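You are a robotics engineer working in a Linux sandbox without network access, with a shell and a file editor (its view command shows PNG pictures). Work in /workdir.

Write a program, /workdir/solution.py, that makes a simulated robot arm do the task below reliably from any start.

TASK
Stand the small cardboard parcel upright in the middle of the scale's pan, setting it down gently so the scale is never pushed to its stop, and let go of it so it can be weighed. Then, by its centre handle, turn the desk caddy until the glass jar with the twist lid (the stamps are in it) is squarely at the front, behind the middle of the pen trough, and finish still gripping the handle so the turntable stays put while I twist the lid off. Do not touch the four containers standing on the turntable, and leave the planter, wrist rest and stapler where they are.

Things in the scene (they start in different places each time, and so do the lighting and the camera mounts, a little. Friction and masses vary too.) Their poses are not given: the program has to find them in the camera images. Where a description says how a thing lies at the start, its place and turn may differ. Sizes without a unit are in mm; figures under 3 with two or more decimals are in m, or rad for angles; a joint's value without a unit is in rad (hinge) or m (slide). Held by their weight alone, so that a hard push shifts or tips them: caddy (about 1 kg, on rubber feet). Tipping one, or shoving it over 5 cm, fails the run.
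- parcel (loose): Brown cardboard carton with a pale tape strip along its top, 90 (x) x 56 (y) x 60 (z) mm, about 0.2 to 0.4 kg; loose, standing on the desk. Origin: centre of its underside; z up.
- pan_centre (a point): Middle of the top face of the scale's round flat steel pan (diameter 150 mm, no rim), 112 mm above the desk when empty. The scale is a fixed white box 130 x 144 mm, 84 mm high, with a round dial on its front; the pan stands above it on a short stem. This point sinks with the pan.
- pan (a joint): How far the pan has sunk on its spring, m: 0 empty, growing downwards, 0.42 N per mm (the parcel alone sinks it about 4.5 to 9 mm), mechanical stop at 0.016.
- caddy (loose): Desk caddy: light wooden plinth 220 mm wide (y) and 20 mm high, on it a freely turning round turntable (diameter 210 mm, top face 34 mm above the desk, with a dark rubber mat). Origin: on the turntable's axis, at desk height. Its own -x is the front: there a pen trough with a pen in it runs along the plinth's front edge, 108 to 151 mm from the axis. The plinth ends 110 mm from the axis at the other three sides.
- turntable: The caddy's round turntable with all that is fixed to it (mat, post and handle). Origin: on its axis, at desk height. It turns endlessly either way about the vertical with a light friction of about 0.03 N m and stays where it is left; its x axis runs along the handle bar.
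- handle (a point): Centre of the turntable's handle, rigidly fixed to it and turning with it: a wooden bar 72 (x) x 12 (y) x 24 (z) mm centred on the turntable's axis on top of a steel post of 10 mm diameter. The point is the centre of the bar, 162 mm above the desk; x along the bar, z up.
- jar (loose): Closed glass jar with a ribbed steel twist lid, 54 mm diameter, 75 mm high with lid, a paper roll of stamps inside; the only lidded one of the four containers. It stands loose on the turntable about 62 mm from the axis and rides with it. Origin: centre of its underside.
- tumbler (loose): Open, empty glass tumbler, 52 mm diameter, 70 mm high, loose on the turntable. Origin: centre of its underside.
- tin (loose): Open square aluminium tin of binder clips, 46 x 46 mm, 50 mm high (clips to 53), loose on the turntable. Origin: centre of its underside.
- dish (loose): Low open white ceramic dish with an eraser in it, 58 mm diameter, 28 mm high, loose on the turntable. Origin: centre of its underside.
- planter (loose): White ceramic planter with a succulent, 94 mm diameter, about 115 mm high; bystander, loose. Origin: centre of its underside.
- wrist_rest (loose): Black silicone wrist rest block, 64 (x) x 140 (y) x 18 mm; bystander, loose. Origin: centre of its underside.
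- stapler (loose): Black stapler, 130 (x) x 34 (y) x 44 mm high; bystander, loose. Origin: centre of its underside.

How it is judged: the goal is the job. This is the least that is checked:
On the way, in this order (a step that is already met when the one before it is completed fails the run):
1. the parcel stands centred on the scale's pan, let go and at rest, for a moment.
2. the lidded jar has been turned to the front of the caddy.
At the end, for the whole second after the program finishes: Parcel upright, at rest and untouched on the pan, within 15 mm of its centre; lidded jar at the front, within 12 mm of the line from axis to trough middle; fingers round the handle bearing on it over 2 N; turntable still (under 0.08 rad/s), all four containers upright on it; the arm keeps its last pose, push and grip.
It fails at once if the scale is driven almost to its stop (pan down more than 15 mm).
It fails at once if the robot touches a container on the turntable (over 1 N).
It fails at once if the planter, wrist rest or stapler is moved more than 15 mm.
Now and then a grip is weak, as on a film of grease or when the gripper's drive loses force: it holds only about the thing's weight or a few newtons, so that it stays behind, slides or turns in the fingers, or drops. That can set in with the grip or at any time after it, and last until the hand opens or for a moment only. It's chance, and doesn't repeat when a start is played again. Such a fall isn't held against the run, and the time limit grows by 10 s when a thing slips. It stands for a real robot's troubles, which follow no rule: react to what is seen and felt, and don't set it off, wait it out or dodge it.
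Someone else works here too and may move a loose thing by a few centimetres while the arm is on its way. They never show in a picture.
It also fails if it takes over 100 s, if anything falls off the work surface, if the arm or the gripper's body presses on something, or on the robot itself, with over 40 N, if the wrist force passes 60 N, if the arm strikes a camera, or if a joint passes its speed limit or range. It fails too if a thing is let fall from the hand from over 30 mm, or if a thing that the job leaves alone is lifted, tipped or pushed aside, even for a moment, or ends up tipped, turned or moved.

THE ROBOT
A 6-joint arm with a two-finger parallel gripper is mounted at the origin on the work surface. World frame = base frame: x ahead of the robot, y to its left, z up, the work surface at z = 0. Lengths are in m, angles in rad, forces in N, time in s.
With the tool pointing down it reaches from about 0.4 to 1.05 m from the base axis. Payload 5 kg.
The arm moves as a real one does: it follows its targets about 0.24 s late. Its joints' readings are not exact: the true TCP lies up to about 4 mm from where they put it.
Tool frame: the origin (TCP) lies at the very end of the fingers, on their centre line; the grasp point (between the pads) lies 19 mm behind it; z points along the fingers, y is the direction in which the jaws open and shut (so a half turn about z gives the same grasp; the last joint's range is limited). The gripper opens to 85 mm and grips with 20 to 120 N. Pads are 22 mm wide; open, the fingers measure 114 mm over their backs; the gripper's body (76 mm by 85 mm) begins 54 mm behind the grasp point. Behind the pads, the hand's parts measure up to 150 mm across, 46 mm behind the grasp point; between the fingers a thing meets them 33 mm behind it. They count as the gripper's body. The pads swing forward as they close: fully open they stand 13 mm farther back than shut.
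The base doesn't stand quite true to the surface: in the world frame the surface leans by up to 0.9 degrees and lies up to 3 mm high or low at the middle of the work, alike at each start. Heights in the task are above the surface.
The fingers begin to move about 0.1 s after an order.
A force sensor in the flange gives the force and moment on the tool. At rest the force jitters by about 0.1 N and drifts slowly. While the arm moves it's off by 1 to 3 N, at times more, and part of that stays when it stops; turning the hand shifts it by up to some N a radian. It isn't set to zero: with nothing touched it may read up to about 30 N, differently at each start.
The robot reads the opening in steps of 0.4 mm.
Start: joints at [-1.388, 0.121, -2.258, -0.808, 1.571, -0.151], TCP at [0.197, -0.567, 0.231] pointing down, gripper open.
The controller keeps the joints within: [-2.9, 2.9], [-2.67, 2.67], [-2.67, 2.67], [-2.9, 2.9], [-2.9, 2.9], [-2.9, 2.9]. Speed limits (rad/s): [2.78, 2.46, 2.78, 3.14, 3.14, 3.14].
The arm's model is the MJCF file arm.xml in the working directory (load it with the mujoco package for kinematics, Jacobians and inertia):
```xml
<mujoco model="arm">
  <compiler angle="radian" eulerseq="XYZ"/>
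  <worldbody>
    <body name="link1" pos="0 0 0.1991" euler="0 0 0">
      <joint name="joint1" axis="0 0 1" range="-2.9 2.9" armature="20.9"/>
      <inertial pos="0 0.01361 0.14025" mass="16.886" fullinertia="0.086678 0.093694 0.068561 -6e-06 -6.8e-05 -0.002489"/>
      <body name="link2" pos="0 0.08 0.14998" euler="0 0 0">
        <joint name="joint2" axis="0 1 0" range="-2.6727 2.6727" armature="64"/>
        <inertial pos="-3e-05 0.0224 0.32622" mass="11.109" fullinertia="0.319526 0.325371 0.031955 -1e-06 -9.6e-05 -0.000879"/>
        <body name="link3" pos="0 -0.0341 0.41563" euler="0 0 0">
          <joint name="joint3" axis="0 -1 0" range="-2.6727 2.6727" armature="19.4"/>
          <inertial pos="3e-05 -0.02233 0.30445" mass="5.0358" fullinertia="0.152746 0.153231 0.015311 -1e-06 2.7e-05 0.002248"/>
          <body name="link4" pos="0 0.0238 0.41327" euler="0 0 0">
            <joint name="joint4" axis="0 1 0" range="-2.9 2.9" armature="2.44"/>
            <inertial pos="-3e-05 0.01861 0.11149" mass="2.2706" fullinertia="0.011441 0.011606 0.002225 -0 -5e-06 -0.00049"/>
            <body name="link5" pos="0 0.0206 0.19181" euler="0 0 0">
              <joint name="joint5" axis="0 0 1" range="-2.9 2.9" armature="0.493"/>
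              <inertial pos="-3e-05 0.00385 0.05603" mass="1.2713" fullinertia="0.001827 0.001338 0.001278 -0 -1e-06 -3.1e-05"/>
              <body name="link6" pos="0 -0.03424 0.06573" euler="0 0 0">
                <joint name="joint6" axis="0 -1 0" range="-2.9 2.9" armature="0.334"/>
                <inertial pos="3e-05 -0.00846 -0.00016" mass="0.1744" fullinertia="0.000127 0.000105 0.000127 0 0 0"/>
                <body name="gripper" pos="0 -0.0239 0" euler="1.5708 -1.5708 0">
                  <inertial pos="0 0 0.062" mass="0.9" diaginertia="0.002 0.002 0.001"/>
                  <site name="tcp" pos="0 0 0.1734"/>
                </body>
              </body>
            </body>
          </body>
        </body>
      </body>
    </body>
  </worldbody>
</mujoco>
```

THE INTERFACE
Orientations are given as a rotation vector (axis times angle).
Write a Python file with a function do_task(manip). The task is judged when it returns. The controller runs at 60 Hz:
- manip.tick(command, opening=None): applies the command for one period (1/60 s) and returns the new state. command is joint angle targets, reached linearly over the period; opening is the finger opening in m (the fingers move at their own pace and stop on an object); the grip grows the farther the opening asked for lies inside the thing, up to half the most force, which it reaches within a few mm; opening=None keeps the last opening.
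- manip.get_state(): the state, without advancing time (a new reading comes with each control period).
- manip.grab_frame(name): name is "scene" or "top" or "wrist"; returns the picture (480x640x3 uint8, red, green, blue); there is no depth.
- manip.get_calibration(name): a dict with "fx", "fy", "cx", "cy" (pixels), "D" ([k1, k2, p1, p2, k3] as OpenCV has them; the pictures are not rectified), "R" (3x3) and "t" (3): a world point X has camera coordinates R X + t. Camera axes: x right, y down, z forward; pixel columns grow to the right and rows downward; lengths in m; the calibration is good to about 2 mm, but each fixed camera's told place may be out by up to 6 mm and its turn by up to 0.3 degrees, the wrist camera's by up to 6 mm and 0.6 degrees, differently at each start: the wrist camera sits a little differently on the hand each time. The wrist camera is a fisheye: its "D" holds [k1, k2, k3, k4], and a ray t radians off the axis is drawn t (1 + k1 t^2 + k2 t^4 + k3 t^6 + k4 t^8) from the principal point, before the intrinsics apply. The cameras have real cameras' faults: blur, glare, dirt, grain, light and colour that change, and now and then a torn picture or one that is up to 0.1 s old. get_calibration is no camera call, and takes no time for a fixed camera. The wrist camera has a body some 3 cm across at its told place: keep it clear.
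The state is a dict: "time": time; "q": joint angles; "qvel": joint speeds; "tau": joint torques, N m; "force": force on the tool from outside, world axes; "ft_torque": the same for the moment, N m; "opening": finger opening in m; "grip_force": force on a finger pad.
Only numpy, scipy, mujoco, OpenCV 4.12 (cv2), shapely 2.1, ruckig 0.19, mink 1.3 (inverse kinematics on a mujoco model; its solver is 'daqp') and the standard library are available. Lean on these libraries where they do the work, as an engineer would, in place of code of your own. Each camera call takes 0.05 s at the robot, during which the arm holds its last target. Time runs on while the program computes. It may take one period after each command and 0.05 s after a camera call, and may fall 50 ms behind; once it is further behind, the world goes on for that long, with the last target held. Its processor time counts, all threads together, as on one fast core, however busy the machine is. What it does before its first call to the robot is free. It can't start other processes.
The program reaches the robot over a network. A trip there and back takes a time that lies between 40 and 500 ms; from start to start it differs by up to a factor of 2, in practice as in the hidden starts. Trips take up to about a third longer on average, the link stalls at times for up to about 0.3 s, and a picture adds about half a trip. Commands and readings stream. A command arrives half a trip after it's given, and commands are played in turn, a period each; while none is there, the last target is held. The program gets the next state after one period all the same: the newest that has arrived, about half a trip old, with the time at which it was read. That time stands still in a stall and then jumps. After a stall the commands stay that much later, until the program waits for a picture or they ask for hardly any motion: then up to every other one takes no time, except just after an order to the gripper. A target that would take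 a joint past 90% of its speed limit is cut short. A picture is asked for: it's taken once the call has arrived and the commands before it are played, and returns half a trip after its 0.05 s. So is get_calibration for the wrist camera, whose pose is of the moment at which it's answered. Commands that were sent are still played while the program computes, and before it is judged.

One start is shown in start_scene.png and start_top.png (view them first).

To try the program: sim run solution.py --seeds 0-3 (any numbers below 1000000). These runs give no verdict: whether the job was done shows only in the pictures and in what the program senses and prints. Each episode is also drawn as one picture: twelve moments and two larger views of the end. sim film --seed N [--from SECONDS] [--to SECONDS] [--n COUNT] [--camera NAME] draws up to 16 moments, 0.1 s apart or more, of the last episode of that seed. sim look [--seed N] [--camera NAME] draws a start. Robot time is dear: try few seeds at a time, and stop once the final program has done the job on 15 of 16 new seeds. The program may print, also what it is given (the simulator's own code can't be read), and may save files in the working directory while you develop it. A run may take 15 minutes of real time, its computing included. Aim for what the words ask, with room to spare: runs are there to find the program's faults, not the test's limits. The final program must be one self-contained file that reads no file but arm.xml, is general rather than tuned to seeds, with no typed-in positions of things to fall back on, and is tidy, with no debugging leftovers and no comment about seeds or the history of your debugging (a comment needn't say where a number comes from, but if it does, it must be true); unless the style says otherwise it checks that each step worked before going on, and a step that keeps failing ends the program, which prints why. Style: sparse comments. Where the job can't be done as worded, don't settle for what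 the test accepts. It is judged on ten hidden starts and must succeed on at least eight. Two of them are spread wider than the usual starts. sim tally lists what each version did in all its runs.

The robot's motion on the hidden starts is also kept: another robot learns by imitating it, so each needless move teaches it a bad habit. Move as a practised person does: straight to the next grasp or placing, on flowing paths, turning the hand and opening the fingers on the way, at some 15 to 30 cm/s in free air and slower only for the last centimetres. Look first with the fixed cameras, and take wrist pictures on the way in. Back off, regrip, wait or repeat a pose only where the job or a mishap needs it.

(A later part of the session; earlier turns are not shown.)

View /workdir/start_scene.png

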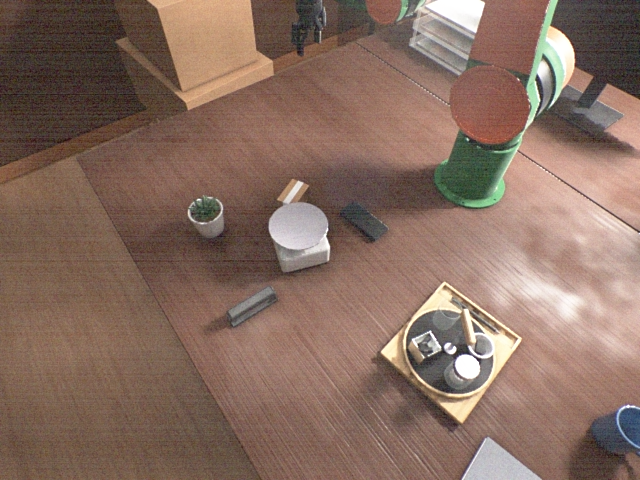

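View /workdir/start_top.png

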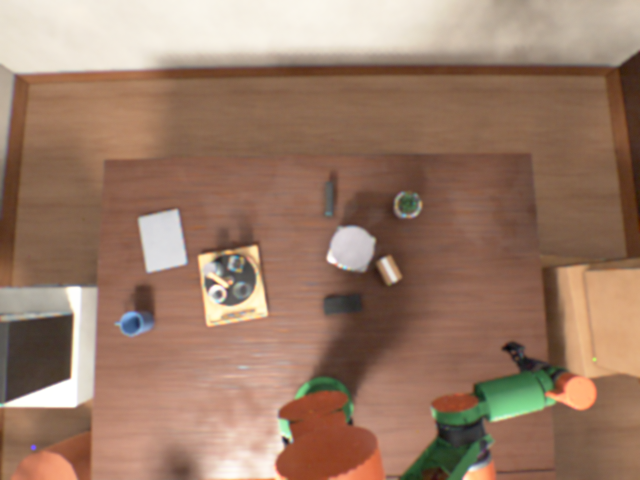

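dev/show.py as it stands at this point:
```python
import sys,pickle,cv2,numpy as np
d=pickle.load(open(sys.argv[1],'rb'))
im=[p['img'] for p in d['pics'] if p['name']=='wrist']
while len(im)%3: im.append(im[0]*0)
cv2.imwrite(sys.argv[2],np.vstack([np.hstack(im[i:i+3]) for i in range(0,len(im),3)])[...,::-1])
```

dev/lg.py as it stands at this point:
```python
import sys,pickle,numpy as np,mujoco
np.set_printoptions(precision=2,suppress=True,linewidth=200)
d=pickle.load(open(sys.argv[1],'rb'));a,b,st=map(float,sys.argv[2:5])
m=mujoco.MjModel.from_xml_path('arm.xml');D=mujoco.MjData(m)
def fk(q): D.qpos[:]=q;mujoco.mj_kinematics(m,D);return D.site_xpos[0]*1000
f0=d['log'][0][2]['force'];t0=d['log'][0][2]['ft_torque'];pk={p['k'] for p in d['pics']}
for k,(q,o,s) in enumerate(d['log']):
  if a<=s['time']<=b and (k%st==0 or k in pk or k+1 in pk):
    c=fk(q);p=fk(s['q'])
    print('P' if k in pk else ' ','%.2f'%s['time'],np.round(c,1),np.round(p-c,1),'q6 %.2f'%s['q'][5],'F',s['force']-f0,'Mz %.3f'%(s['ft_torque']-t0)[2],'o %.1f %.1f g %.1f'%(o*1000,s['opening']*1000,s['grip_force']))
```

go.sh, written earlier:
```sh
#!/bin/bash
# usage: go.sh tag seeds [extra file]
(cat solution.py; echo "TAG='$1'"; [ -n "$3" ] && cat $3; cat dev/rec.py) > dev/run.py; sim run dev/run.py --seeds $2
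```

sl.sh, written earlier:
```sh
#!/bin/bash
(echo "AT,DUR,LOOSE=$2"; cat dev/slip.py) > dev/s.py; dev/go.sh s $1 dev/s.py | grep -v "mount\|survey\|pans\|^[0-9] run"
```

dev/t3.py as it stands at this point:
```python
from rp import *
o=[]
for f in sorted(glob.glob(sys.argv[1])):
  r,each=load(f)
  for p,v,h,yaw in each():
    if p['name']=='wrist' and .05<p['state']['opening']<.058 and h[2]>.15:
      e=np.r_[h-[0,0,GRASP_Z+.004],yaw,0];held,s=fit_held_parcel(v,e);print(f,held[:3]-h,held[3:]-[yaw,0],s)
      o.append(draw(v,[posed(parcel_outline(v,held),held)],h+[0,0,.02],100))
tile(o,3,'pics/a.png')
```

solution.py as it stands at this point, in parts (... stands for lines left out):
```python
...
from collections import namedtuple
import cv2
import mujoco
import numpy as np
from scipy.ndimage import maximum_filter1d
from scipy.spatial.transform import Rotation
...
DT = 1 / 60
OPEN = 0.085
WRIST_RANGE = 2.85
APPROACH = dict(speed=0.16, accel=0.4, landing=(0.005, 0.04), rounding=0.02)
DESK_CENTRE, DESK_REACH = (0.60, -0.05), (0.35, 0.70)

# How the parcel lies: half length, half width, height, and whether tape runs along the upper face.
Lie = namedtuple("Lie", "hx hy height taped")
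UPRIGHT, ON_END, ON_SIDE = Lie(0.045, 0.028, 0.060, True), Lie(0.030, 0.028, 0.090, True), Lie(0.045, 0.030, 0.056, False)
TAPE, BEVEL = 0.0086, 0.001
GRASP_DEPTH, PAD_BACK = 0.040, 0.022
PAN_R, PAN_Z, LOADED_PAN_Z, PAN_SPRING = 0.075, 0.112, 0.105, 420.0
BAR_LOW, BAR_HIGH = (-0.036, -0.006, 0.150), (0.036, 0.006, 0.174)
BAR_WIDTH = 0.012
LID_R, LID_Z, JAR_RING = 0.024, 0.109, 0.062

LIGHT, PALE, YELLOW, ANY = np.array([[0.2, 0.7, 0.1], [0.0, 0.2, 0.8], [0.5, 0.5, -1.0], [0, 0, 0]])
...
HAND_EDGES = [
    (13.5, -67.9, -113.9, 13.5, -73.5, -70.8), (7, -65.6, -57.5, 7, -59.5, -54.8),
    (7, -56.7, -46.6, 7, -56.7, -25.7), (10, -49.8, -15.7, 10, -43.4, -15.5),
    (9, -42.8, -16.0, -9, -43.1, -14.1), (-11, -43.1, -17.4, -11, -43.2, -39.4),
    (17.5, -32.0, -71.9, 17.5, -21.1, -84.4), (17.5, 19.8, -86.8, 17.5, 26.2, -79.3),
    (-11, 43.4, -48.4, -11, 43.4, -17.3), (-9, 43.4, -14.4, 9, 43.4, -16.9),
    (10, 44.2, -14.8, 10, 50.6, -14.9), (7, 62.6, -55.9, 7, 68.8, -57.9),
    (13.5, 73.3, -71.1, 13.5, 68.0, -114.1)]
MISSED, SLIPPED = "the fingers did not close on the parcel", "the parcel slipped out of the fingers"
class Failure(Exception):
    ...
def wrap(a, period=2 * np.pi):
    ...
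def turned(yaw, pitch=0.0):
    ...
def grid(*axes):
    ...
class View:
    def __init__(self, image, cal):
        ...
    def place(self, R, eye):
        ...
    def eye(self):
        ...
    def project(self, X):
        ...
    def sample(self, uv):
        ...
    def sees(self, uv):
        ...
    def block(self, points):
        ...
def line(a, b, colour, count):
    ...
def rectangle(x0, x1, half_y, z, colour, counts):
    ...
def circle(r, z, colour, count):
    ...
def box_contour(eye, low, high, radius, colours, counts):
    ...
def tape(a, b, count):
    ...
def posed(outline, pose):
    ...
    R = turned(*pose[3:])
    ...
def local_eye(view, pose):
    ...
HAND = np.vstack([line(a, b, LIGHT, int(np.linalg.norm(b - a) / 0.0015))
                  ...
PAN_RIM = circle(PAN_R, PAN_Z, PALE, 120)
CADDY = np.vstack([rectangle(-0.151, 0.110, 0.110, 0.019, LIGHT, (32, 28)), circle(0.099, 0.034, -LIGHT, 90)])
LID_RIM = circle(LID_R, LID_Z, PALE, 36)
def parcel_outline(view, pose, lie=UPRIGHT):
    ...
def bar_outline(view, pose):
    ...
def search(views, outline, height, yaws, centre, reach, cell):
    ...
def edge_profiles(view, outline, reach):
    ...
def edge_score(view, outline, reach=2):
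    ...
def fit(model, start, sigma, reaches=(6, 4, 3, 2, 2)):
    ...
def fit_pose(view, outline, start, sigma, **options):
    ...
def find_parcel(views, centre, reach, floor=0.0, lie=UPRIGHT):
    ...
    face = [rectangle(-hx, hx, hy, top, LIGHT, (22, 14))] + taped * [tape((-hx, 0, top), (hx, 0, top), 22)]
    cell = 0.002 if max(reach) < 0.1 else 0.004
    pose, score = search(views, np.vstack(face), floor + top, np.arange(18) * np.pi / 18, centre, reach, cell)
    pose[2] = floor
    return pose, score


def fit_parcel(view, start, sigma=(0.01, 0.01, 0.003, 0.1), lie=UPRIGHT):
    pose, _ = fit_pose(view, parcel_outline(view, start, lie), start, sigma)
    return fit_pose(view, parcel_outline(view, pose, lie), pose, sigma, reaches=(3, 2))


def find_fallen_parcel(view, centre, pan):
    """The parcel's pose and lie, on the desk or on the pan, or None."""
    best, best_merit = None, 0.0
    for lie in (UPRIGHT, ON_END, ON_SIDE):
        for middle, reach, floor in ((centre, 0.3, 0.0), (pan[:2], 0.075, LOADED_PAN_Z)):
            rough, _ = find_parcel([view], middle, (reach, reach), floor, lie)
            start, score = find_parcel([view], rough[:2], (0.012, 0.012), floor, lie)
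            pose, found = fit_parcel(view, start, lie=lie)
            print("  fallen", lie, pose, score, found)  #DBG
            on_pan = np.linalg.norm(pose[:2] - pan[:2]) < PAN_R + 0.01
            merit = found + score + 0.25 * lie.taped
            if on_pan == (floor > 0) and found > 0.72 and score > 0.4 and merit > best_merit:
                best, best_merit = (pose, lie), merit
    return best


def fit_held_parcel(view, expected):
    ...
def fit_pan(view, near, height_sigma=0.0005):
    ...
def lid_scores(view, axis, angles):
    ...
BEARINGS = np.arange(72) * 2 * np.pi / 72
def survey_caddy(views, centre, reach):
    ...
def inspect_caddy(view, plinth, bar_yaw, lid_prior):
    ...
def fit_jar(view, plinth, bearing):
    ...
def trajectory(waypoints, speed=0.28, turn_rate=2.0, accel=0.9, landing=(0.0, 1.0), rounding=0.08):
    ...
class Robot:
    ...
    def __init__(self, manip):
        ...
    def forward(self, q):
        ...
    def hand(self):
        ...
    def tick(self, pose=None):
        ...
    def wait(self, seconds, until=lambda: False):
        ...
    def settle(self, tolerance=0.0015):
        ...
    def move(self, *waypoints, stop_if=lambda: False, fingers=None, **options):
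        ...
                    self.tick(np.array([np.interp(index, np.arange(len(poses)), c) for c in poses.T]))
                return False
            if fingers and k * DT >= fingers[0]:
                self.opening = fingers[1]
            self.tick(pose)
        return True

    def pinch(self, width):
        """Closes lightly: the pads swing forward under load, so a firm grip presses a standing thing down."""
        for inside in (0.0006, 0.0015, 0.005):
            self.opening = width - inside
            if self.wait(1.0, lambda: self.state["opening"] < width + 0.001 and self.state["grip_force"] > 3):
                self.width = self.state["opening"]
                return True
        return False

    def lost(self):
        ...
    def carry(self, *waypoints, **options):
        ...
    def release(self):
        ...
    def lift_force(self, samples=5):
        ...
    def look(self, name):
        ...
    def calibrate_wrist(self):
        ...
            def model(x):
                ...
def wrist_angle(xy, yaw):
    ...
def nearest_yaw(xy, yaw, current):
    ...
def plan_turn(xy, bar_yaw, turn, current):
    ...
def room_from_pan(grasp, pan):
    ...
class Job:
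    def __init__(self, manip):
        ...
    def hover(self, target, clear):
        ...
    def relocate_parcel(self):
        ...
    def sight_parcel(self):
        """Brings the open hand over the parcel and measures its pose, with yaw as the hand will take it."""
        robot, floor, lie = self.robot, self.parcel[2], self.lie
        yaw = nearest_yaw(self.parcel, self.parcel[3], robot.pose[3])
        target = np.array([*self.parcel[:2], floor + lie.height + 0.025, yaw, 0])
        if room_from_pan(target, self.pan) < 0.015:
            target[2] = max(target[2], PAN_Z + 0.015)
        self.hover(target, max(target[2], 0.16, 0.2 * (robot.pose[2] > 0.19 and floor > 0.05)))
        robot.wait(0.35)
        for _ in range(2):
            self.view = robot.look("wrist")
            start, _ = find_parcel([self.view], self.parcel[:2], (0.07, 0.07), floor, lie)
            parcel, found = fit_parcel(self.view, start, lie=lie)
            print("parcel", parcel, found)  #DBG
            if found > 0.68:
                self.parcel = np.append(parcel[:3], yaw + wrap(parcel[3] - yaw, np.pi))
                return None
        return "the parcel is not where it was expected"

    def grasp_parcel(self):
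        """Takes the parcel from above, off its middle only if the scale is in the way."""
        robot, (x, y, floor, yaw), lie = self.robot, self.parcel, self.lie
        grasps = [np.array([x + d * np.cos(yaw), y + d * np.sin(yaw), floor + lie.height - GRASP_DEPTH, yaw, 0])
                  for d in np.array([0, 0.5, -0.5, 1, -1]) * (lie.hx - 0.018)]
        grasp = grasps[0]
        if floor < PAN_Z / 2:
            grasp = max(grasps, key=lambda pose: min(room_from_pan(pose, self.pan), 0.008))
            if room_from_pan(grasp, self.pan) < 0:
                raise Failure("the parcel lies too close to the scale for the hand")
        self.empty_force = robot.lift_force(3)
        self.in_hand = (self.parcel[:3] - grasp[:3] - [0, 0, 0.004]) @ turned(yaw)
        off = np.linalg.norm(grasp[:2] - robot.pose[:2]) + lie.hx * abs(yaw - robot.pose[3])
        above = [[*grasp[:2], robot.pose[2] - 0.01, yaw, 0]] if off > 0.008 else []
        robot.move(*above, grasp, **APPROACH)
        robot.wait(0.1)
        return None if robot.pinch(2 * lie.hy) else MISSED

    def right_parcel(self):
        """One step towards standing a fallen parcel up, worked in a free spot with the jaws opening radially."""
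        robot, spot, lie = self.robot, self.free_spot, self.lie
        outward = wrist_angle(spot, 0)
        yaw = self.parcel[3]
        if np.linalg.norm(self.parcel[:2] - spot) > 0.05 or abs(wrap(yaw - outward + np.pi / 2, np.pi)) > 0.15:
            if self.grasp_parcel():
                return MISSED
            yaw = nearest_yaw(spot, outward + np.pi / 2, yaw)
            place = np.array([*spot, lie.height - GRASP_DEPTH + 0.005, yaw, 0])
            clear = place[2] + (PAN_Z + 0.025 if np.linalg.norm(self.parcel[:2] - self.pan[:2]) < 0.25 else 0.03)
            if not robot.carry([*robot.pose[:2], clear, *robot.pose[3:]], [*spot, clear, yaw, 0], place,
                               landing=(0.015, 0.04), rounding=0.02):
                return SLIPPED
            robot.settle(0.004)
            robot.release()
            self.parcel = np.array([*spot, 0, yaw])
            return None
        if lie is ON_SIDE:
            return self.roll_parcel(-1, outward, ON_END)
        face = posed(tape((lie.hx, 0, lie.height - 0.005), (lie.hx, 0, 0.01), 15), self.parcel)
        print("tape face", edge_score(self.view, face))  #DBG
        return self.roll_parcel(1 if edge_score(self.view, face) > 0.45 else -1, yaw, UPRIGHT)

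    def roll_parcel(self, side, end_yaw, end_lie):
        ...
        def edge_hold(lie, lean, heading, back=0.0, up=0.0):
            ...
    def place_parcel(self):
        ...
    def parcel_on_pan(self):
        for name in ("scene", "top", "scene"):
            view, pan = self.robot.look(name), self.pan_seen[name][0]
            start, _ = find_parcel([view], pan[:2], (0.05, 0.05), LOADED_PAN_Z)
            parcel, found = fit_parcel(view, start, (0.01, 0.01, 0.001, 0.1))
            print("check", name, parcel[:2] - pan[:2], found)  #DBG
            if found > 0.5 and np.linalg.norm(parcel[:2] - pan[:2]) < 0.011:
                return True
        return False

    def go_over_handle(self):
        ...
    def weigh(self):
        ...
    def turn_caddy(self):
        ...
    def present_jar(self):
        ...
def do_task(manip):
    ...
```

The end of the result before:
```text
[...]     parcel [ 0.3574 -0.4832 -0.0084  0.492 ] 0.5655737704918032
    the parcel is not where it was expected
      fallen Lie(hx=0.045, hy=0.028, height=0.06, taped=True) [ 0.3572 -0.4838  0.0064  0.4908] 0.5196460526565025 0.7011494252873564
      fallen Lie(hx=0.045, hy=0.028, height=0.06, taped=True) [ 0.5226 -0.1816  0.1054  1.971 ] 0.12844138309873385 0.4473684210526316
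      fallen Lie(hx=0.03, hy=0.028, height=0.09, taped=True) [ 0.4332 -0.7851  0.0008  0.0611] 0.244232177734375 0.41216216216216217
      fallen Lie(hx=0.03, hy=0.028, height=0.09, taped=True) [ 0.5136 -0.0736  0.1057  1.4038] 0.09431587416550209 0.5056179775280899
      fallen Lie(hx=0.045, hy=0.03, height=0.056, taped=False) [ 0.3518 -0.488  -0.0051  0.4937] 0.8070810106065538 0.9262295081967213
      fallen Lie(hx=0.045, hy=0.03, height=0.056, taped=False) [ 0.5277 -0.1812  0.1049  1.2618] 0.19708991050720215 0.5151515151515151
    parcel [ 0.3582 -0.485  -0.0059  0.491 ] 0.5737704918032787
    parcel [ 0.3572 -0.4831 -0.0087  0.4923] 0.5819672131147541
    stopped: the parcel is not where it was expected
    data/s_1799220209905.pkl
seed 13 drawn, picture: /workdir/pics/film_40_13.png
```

```bash
cd /workdir; python dev/show.py data/s_1799220209905.pkl pics/a.png; python -c "
import cv2
cv2.imwrite('pics/a.png',cv2.imread('pics/a.png')[:960])"; python dev/lg.py data/s_1799220032423.pkl 0 40 1 | awk '{print}' | python -c "
import sys,re,numpy as np
L=sys.stdin.read().splitlines();F=[np.linalg.norm([float(x) for x in re.search(r'F \[(.*?)\]',l).group(1).split()]) for l in L]
k=int(np.argmax(F));print('\n'.join(L[k-60:k+25:4]))"
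```

View /workdir/pics/a.png

```text
  12.72 [ 451.  -284.    18.9] [ 0.3 -1.1 53.3] q6 1.51 F [-1.04 -2.19 -0.27] Mz -0.149 o 85.0 85.0 g 0.0
  12.78 [ 451.  -284.    17.1] [ 0.2 -1.1 48.9] q6 1.51 F [-1.24 -3.29 -1.04] Mz -0.150 o 85.0 85.0 g 0.0
  12.81 [ 451.  -284.    16.7] [ 0.2 -1.  45.2] q6 1.51 F [-2.49 -2.22 -0.43] Mz -0.173 o 85.0 85.0 g 0.0
  12.86 [ 451.  -284.    16.7] [ 0.  -0.7 38.5] q6 1.51 F [-1.24 -2.25  0.44] Mz -0.167 o 85.0 85.0 g 0.0
  12.98 [ 451.  -284.    16.7] [-0.9  0.4 21.4] q6 1.51 F [-1.99 -1.97  0.38] Mz -0.149 o 55.4 85.0 g 0.0
  13.04 [ 451.  -284.    16.7] [-1.4  0.8 14.7] q6 1.51 F [-1.88 -1.6  -0.75] Mz -0.154 o 55.4 85.0 g 0.0
  13.12 [ 451.  -284.    16.7] [-1.7  1.3  7.9] q6 1.51 F [-2.28 -2.48 -0.33] Mz -0.175 o 55.4 85.0 g 0.0
  13.17 [ 451.  -284.    16.7] [-1.7  1.3  4.8] q6 1.51 F [-2.6  -3.2  -0.33] Mz -0.174 o 55.4 85.0 g 0.0
  13.23 [ 451.  -284.    16.7] [-1.4  1.1  2.5] q6 1.51 F [-2.09 -3.09 -0.53] Mz -0.174 o 55.4 85.0 g 0.0
  13.31 [ 451.  -284.    16.7] [-0.7  0.5  1.7] q6 1.51 F [-1.89 -2.77 -0.46] Mz -0.172 o 55.4 85.0 g 0.0
  13.33 [ 451.  -284.    16.7] [-0.4  0.3  1.8] q6 1.51 F [-2.12 -2.67 -0.57] Mz -0.164 o 55.4 82.7 g 0.0
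  13.43 [ 451.  -284.    16.7] [ 0.4 -0.4  2.4] q6 1.51 F [-2.62 -2.01 -0.27] Mz -0.143 o 55.4 69.4 g 0.0
  13.51 [ 451.  -284.    16.7] [ 0.7 -0.7  2.5] q6 1.51 F [-2.61 -1.43 -0.49] Mz -0.153 o 55.4 58.6 g 0.0
  13.58 [ 451.  -284.    16.7] [ 1.  -0.9  2.6] q6 1.51 F [-9.16  4.17 20.23] Mz -0.134 o 55.4 55.7 g 18.8
  13.62 [ 451.  -284.    17.3] [ 1.  -0.9  1.9] q6 1.51 F [-13.06   7.06  32.24] Mz -0.124 o 55.4 55.7 g 20.1
  13.72 [ 451.  -284.    20.9] [ 1.  -0.9 -1.6] q6 1.51 F [-15.74   6.77  36.39] Mz -0.109 o 55.4 56.0 g 20.9
  13.78 [ 451.  -284.    28.4] [ 1.1 -0.9 -9.2] q6 1.51 F [-15.19   6.59  34.73] Mz -0.121 o 55.4 56.0 g 20.8
  13.84 [ 451.  -284.    39.9] [  1.1  -1.  -20.6] q6 1.51 F [-15.34   6.51  34.64] Mz -0.124 o 44.0 56.0 g 20.8
  13.91 [ 451.  -284.    55.3] [  1.1  -1.  -36.1] q6 1.51 F [-15.36   6.52  34.71] Mz -0.118 o 44.0 56.0 g 20.8
  13.97 [ 451.  -284.    73.5] [  1.1  -1.  -54.2] q6 1.51 F [-15.03   6.57  32.89] Mz -0.126 o 44.0 55.7 g 20.6
  14.03 [ 451.1 -283.8   92.1] [  0.9  -1.  -72.8] q6 1.51 F [-8.68  1.17 19.67] Mz -0.124 o 44.0 55.7 g 19.0
  14.07 [ 452.3 -282.6  110.6] [ -0.4  -2.1 -91.2] q6 1.51 F [-2.12 -2.15 -3.14] Mz -0.155 o 44.0 55.7 g 18.6
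```

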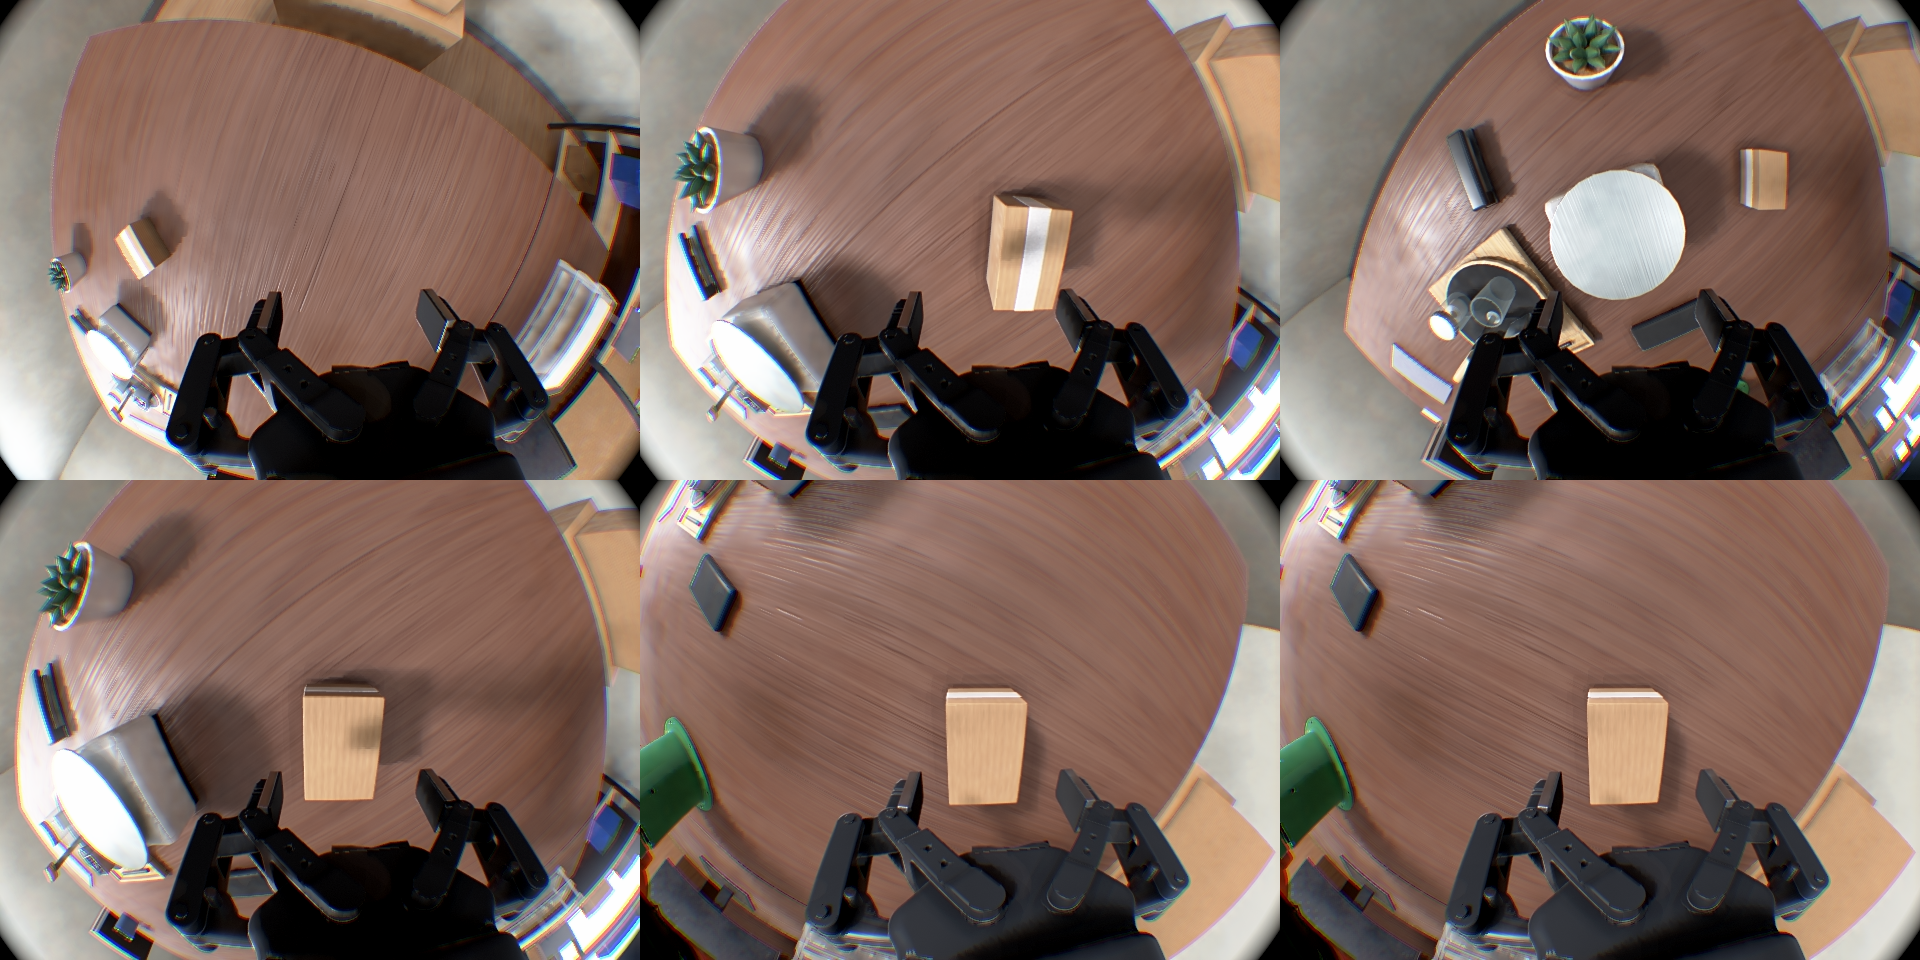

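```bash
cd /workdir; python - <<'E'
s=open('solution.py').read()
def rep(a,b):
    global s
    assert s.count(a)==1,a
    s=s.replace(a,b)
rep("def find_fallen_parcel",'''def measure_parcel(view, near, reach, floor, lie=UPRIGHT, height_sigma=0.003):
    """The parcel's pose, the share of its edges found, and the score of its upper face."""
    start, score = find_parcel([view], near[:2], (reach, reach), floor, lie)
    fits = []
    for shift in ((0, 0), (0.007, 0), (-0.007, 0), (0, 0.007), (0, -0.007)):
        moved = start + np.append(turned(start[3])[:, :2] @ shift, 0)
        fits.append(fit_parcel(view, moved, (0.01, 0.01, height_sigma, 0.1), lie))
        if fits[-1][1] > 0.85:
            break
    return *max(fits, key=lambda result: result[1]), score


def find_fallen_parcel''')
rep("""            start, score = find_parcel([view], rough[:2], (0.012, 0.012), floor, lie)
            pose, found = fit_parcel(view, start, lie=lie)
""","""            pose, found, score = measure_parcel(view, rough, 0.012, floor, lie)
""")
rep("""            start, _ = find_parcel([self.view], self.parcel[:2], (0.07, 0.07), floor, lie)
            parcel, found = fit_parcel(self.view, start, lie=lie)
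""","""            parcel, found, _ = measure_parcel(self.view, self.parcel, 0.07, floor, lie)
""")
rep("""            start, _ = find_parcel([view], pan[:2], (0.05, 0.05), LOADED_PAN_Z)
            parcel, found = fit_parcel(view, start, (0.01, 0.01, 0.001, 0.1))
""","""            parcel, found, _ = measure_parcel(view, pan, 0.05, LOADED_PAN_Z, height_sigma=0.001)
""")
rep("def fit_parcel(view, start, sigma=(0.01, 0.01, 0.003, 0.1), lie=UPRIGHT):","def fit_parcel(view, start, sigma, lie=UPRIGHT):")
rep("""        robot.wait(0.1)
        return None if robot.pinch(2 * lie.hy) else MISSED""","""        robot.wait(0.1)
        return None if robot.pinch(2 * lie.hy, ease=0.003) else MISSED""")
rep("def pinch(self, width):\n        \"\"\"Closes lightly: the pads swing forward under load, so a firm grip presses a standing thing down.\"\"\"\n",
"def pinch(self, width, ease=0.0):\n        \"\"\"Closes lightly, easing upwards: the pads swing forward as they close and press a standing thing down.\"\"\"\n        if ease:\n            self.move(self.pose + [0, 0, ease, 0, 0], fingers=(0, width - 0.0006))\n")
rep("GRASP_DEPTH, PAD_BACK = 0.040,","GRASP_DEPTH, PAD_BACK = 0.041,")
rep("""        self.in_hand = (self.parcel[:3] - grasp[:3] - [0, 0, 0.004])""","""        self.in_hand = (self.parcel[:3] - grasp[:3] - [0, 0, 0.005])""")
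rep("lie.height - GRASP_DEPTH + 0.005, yaw","lie.height - GRASP_DEPTH + 0.003, yaw")
open('solution.py','w').write(s)
E
dev/sl.sh 13 0.9,0.3,0.058 | grep -v fallen| cut -c1-150; dev/sl.sh 14 0.8,0.3,0.058 | grep -v fallen| cut -c1-150; dev/go.sh c 15-18 | grep -v "mount\|pans"
```

```text
seed 13: ran (53.59 s, 1.56 s of it while the program computed)
  peaks (forces smoothed over 0.04 s; joint_speed as a share of its limit): {'wrist_N': 23.57, 'joint_speed': 0.53}; upsets: ['parcel was moved 32 mm 
  printed:
    parcel [ 0.4928 -0.4375 -0.0048  2.4006] 0.9578313253012049
    the parcel slipped out of the fingers
    parcel [ 0.483  -0.354  -0.0037  2.507 ] 0.9426229508196722
    parcel [ 0.3503 -0.4861 -0.0079  0.4946] 1.0
    parcel [ 0.3498 -0.4919 -0.0071  0.4648] 0.9753086419753086
    tape face 0.7829319645409377
    parcel [ 0.3479 -0.4946 -0.0049  0.4512] 0.9540229885057471
    held [ 0.0004  0.0008 -0.0252] [0.0005 0.0114] 0.9117647058823529 pan [ 0.587  -0.1196 -0.0053 -0.    ] 0.9113924050632911
    sink 0.0063997365074943075 short 0.00047054864340665293 43.9333
    check scene [0.0003 0.002 ] 0.9425287356321839
    caddy [ 0.6021  0.1339 -0.0008  6.1152] 0.8523809523809524 [ 0.6027  0.1339 -0.0008  1.7037] 0.7857142857142857 0.7821116660750127 0.7012945699765
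    grip 0.011872 14.479093104600906 turn 2.4021427051346205 48.5667
    shift [ 0.0018  0.002  -0.0008 -0.0008] 0.8947368421052632
    jar 0.017893201259374436 0.8620689655172413
    end -0.018655970659740007 0.010759000000000001 58.47925901412964
    done
    data/s_1799220395381.pkl
seed 13 drawn, picture: /workdir/pics/film_41_13.png
seed 14: ran (52.28 s, 1.23 s of it while the program computed)
  peaks (forces smoothed over 0.04 s; joint_speed as a share of its limit): {'wrist_N': 18.74, 'joint_speed': 0.53}
  printed:
    parcel [ 0.458  -0.4673 -0.0065  1.5683] 0.9195402298850575
    the parcel slipped out of the fingers
    parcel [ 0.4171 -0.3534 -0.0047  1.5274] 0.9426229508196722
    parcel [ 0.3325 -0.5076 -0.0046  0.4272] 0.9180327868852459
    parcel [ 0.3293 -0.495  -0.0058  0.4236] 0.9938271604938271
    tape face 0.8281983095555014
    parcel [ 0.3329 -0.4951 -0.0053  0.4335] 0.9770114942528736
    held [-0.0001  0.0004 -0.0243] [-0.0007 -0.0051] 0.9801980198019802 pan [ 0.5801 -0.1245 -0.0021 -0.    ] 0.5641025641025641
    sink 0.008 short 0.0024277664915208427 43.1583
    sink 0.008 short -0.0005468531396013079 43.85
    check scene [-0.0021  0.0002] 0.5689655172413793
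    caddy [ 0.6303  0.2023 -0.0008  0.2478] 0.9313725490196079 [ 0.6306  0.2009 -0.0009  0.673 ] 0.9017857142857143 0.3273468897087237 0.5136514910335
    grip 0.011872 11.273922622203827 turn -0.7514870351329219 48.5833
    shift [-0.0004 -0.0006  0.001  -0.0031] 0.9554140127388535
    jar 0.0 0.0
    end -0.0030965016753206065 0.010759000000000001 58.42762649059296
    done
    data/s_1799220548320.pkl
seed 14 drawn, picture: /workdir/pics/film_42_14.png
seed 15: ran (18.9 s, 0.81 s of it while the program computed)
  peaks (forces smoothed over 0.04 s; joint_speed as a share of its limit): {'wrist_N': 18.27, 'joint_speed': 0.34}
  printed:
    survey [ 0.52   -0.274   0.      1.0472] 0.7832563663351124 [ 0.62  -0.106  0.     0.   ] 0.6472082138061523 [ 0.5923  0.2051 -0.0001  5.9617] 0.7489540463402158 0.5653490233553402
    parcel [ 0.5219 -0.2832 -0.0015  1.1312] 0.9540229885057471
    held [ 0.0001  0.0014 -0.0263] [0.0013 0.0294] 0.7745098039215687 pan [ 0.6197 -0.1164 -0.0041 -0.    ] 0.9125
    sink 0.005568729286259864 short -0.0009324923280288411 10.1333
    check scene [0.0004 0.0004] 0.9827586206896551
    caddy [0.5902 0.2012 0.0003 5.9611] 0.9261083743842364 [0.5918 0.2    0.0003 3.0362] 0.7053571428571429 0.3137168054471623 0.5653490233553402 0.015326946857699641 0.92
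    grip 0.011872 13.919511437416077 turn -0.7555865050670416 15.1917
    shift [ 0.0011  0.0005  0.0004 -0.0061] 0.9235668789808917
    jar 0.004255330198897234 0.16666666666666666
    end -0.0061024463807193285 0.010759000000000001 58.38442325592041
    done
    data/c_1799220617653.pkl
seed 16: ran (20.22 s, 0.87 s of it while the program computed)
  peaks (forces smoothed over 0.04 s; joint_speed as a share of its limit): {'wrist_N': 15.48, 'joint_speed': 0.36}; upsets: ['parcel was moved 20 mm at 4.0 s']
  printed:
    survey [ 0.488  -0.402   0.      2.7925] 0.5917687580503267 [ 0.58  -0.162  0.     0.   ] 0.3490526795387268 [ 0.5812  0.2455 -0.0012  6.1743] 0.5962380908784413 0.6992448879135724
    survey [ 0.488  -0.402   0.      2.7925] 0.5906318138385641 [ 0.58  -0.162  0.     0.   ] 0.3509647806485494 [ 0.5812  0.2455 -0.0012  6.1733] 0.5933645520891462 0.6986144308544375
    parcel [ 0.5055 -0.4183 -0.0054  2.8465] 0.9942528735632183
    held [-0.0021  0.0007 -0.0243] [0.0009 0.0136] 0.87 pan [ 0.5784 -0.1687 -0.0057 -0.    ] 0.7848101265822784
    sink 0.0077720842158119936 short 0.00021230474366098692 11.2083
    check scene [-0.0006 -0.0001] 0.9482758620689655
    caddy [ 0.5816  0.2452 -0.0005  6.1732] 0.8872549019607843 [ 0.5818  0.2444 -0.0005  0.2627] 0.8303571428571429 0.7426153685936565 0.6986144308544375 -0.024515576594400956 0.8055555555555556
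    grip 0.011872 11.798981130123138 turn 0.8735577430938548 16.35
    shift [ 0.0004 -0.0002 -0.      0.002 ] 0.8793103448275862
    jar 0.014977308485839114 0.9375
    end -0.013022615822908534 0.011130000000000001 58.45030725002289
    done
    data/c_1799220622904.pkl
seed 17: ran (20.14 s, 0.69 s of it while the program computed)
  peaks (forces smoothed over 0.04 s; joint_speed as a share of its limit): {'wrist_N': 18.85, 'joint_speed': 0.41}
  printed:
    survey [ 0.528  -0.37    0.      1.0472] 0.6774260422279095 [ 0.58  -0.102  0.     0.   ] 0.5882877349853516 [ 0.627   0.2011  0.0008 -0.0908] 0.6346305120558966 0.6272344328238977
    parcel [ 0.5276 -0.378  -0.0046  0.9387] 0.9827586206896551
    held [-0.0002  0.0009 -0.0233] [0.0023 0.0193] 0.88 pan [ 0.5801 -0.1062 -0.0047 -0.    ] 0.8846153846153846
    sink 0.008 short -0.0021867463165275644 10.25
    check scene [-0.0001  0.0004] 0.8448275862068966
    caddy [ 0.6269  0.1935 -0.0001 -0.0956] 0.9047619047619048 [ 0.6276  0.1928 -0.0001  2.1944] 0.8125 0.4626822240576133 0.6252739460695991 -0.02258068604537833 0.8055555555555556
    grip 0.011872 15.78783005475998 turn 2.3577185805505403 15.1167
    shift [ 0.0013  0.0012 -0.0005 -0.0001] 0.9397590361445783
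    jar 0.011940688985342618 0.8333333333333334
    end -0.012005025247573187 0.010759000000000001 58.44871938228607
    done
    data/c_1799220619176.pkl
seed 18: ran (19.43 s, 0.62 s of it while the program computed)
  peaks (forces smoothed over 0.04 s; joint_speed as a share of its limit): {'wrist_N': 38.25, 'joint_speed': 0.49}; upsets: ['parcel was moved 35 mm at 3.0 s']
  printed:
    survey [ 0.432  -0.474   0.      0.3491] 0.6466181853721882 [ 0.556 -0.102  0.     0.   ] 0.5477047761281332 [ 0.5413  0.1887 -0.0001  5.9889] 0.7000366937546503 0.6676284168430272
    parcel [ 0.4581 -0.4742 -0.0049  0.258 ] 0.9425287356321839
    held [-0.0016  0.0004 -0.0259] [-0.0002 -0.0168] 0.8942307692307693 pan [ 0.5502 -0.1065 -0.0047 -0.    ] 0.9625
    sink 0.00748608874440767 short -0.0010134847216738156 10.075
    check scene [-0.0012 -0.0008] 0.9827586206896551
    caddy [ 0.5389  0.1823 -0.0008  5.9881] 0.8921568627450981 [ 0.5389  0.1808 -0.0008  1.1131] 0.6875 0.5429263139323441 0.6676284168430273 0.0018815328316925672 1.0
    grip 0.011872 11.363738626241684 turn -0.7991841386683518 15.7417
    shift [-0.0003 -0.0009  0.0008 -0.0085] 0.9341317365269461
    jar -0.016952870034107725 0.7857142857142857
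    end 0.008489347265918212 0.010759000000000001 58.40179145336151
    done
    data/c_1799220619824.pkl
seed 15 drawn, picture: /workdir/pics/film_46_15.png
seed 16 drawn, picture: /workdir/pics/film_46_16.png
seed 17 drawn, picture: /workdir/pics/film_46_17.png
seed 18 drawn, picture: /workdir/pics/film_46_18.png
4 run
```

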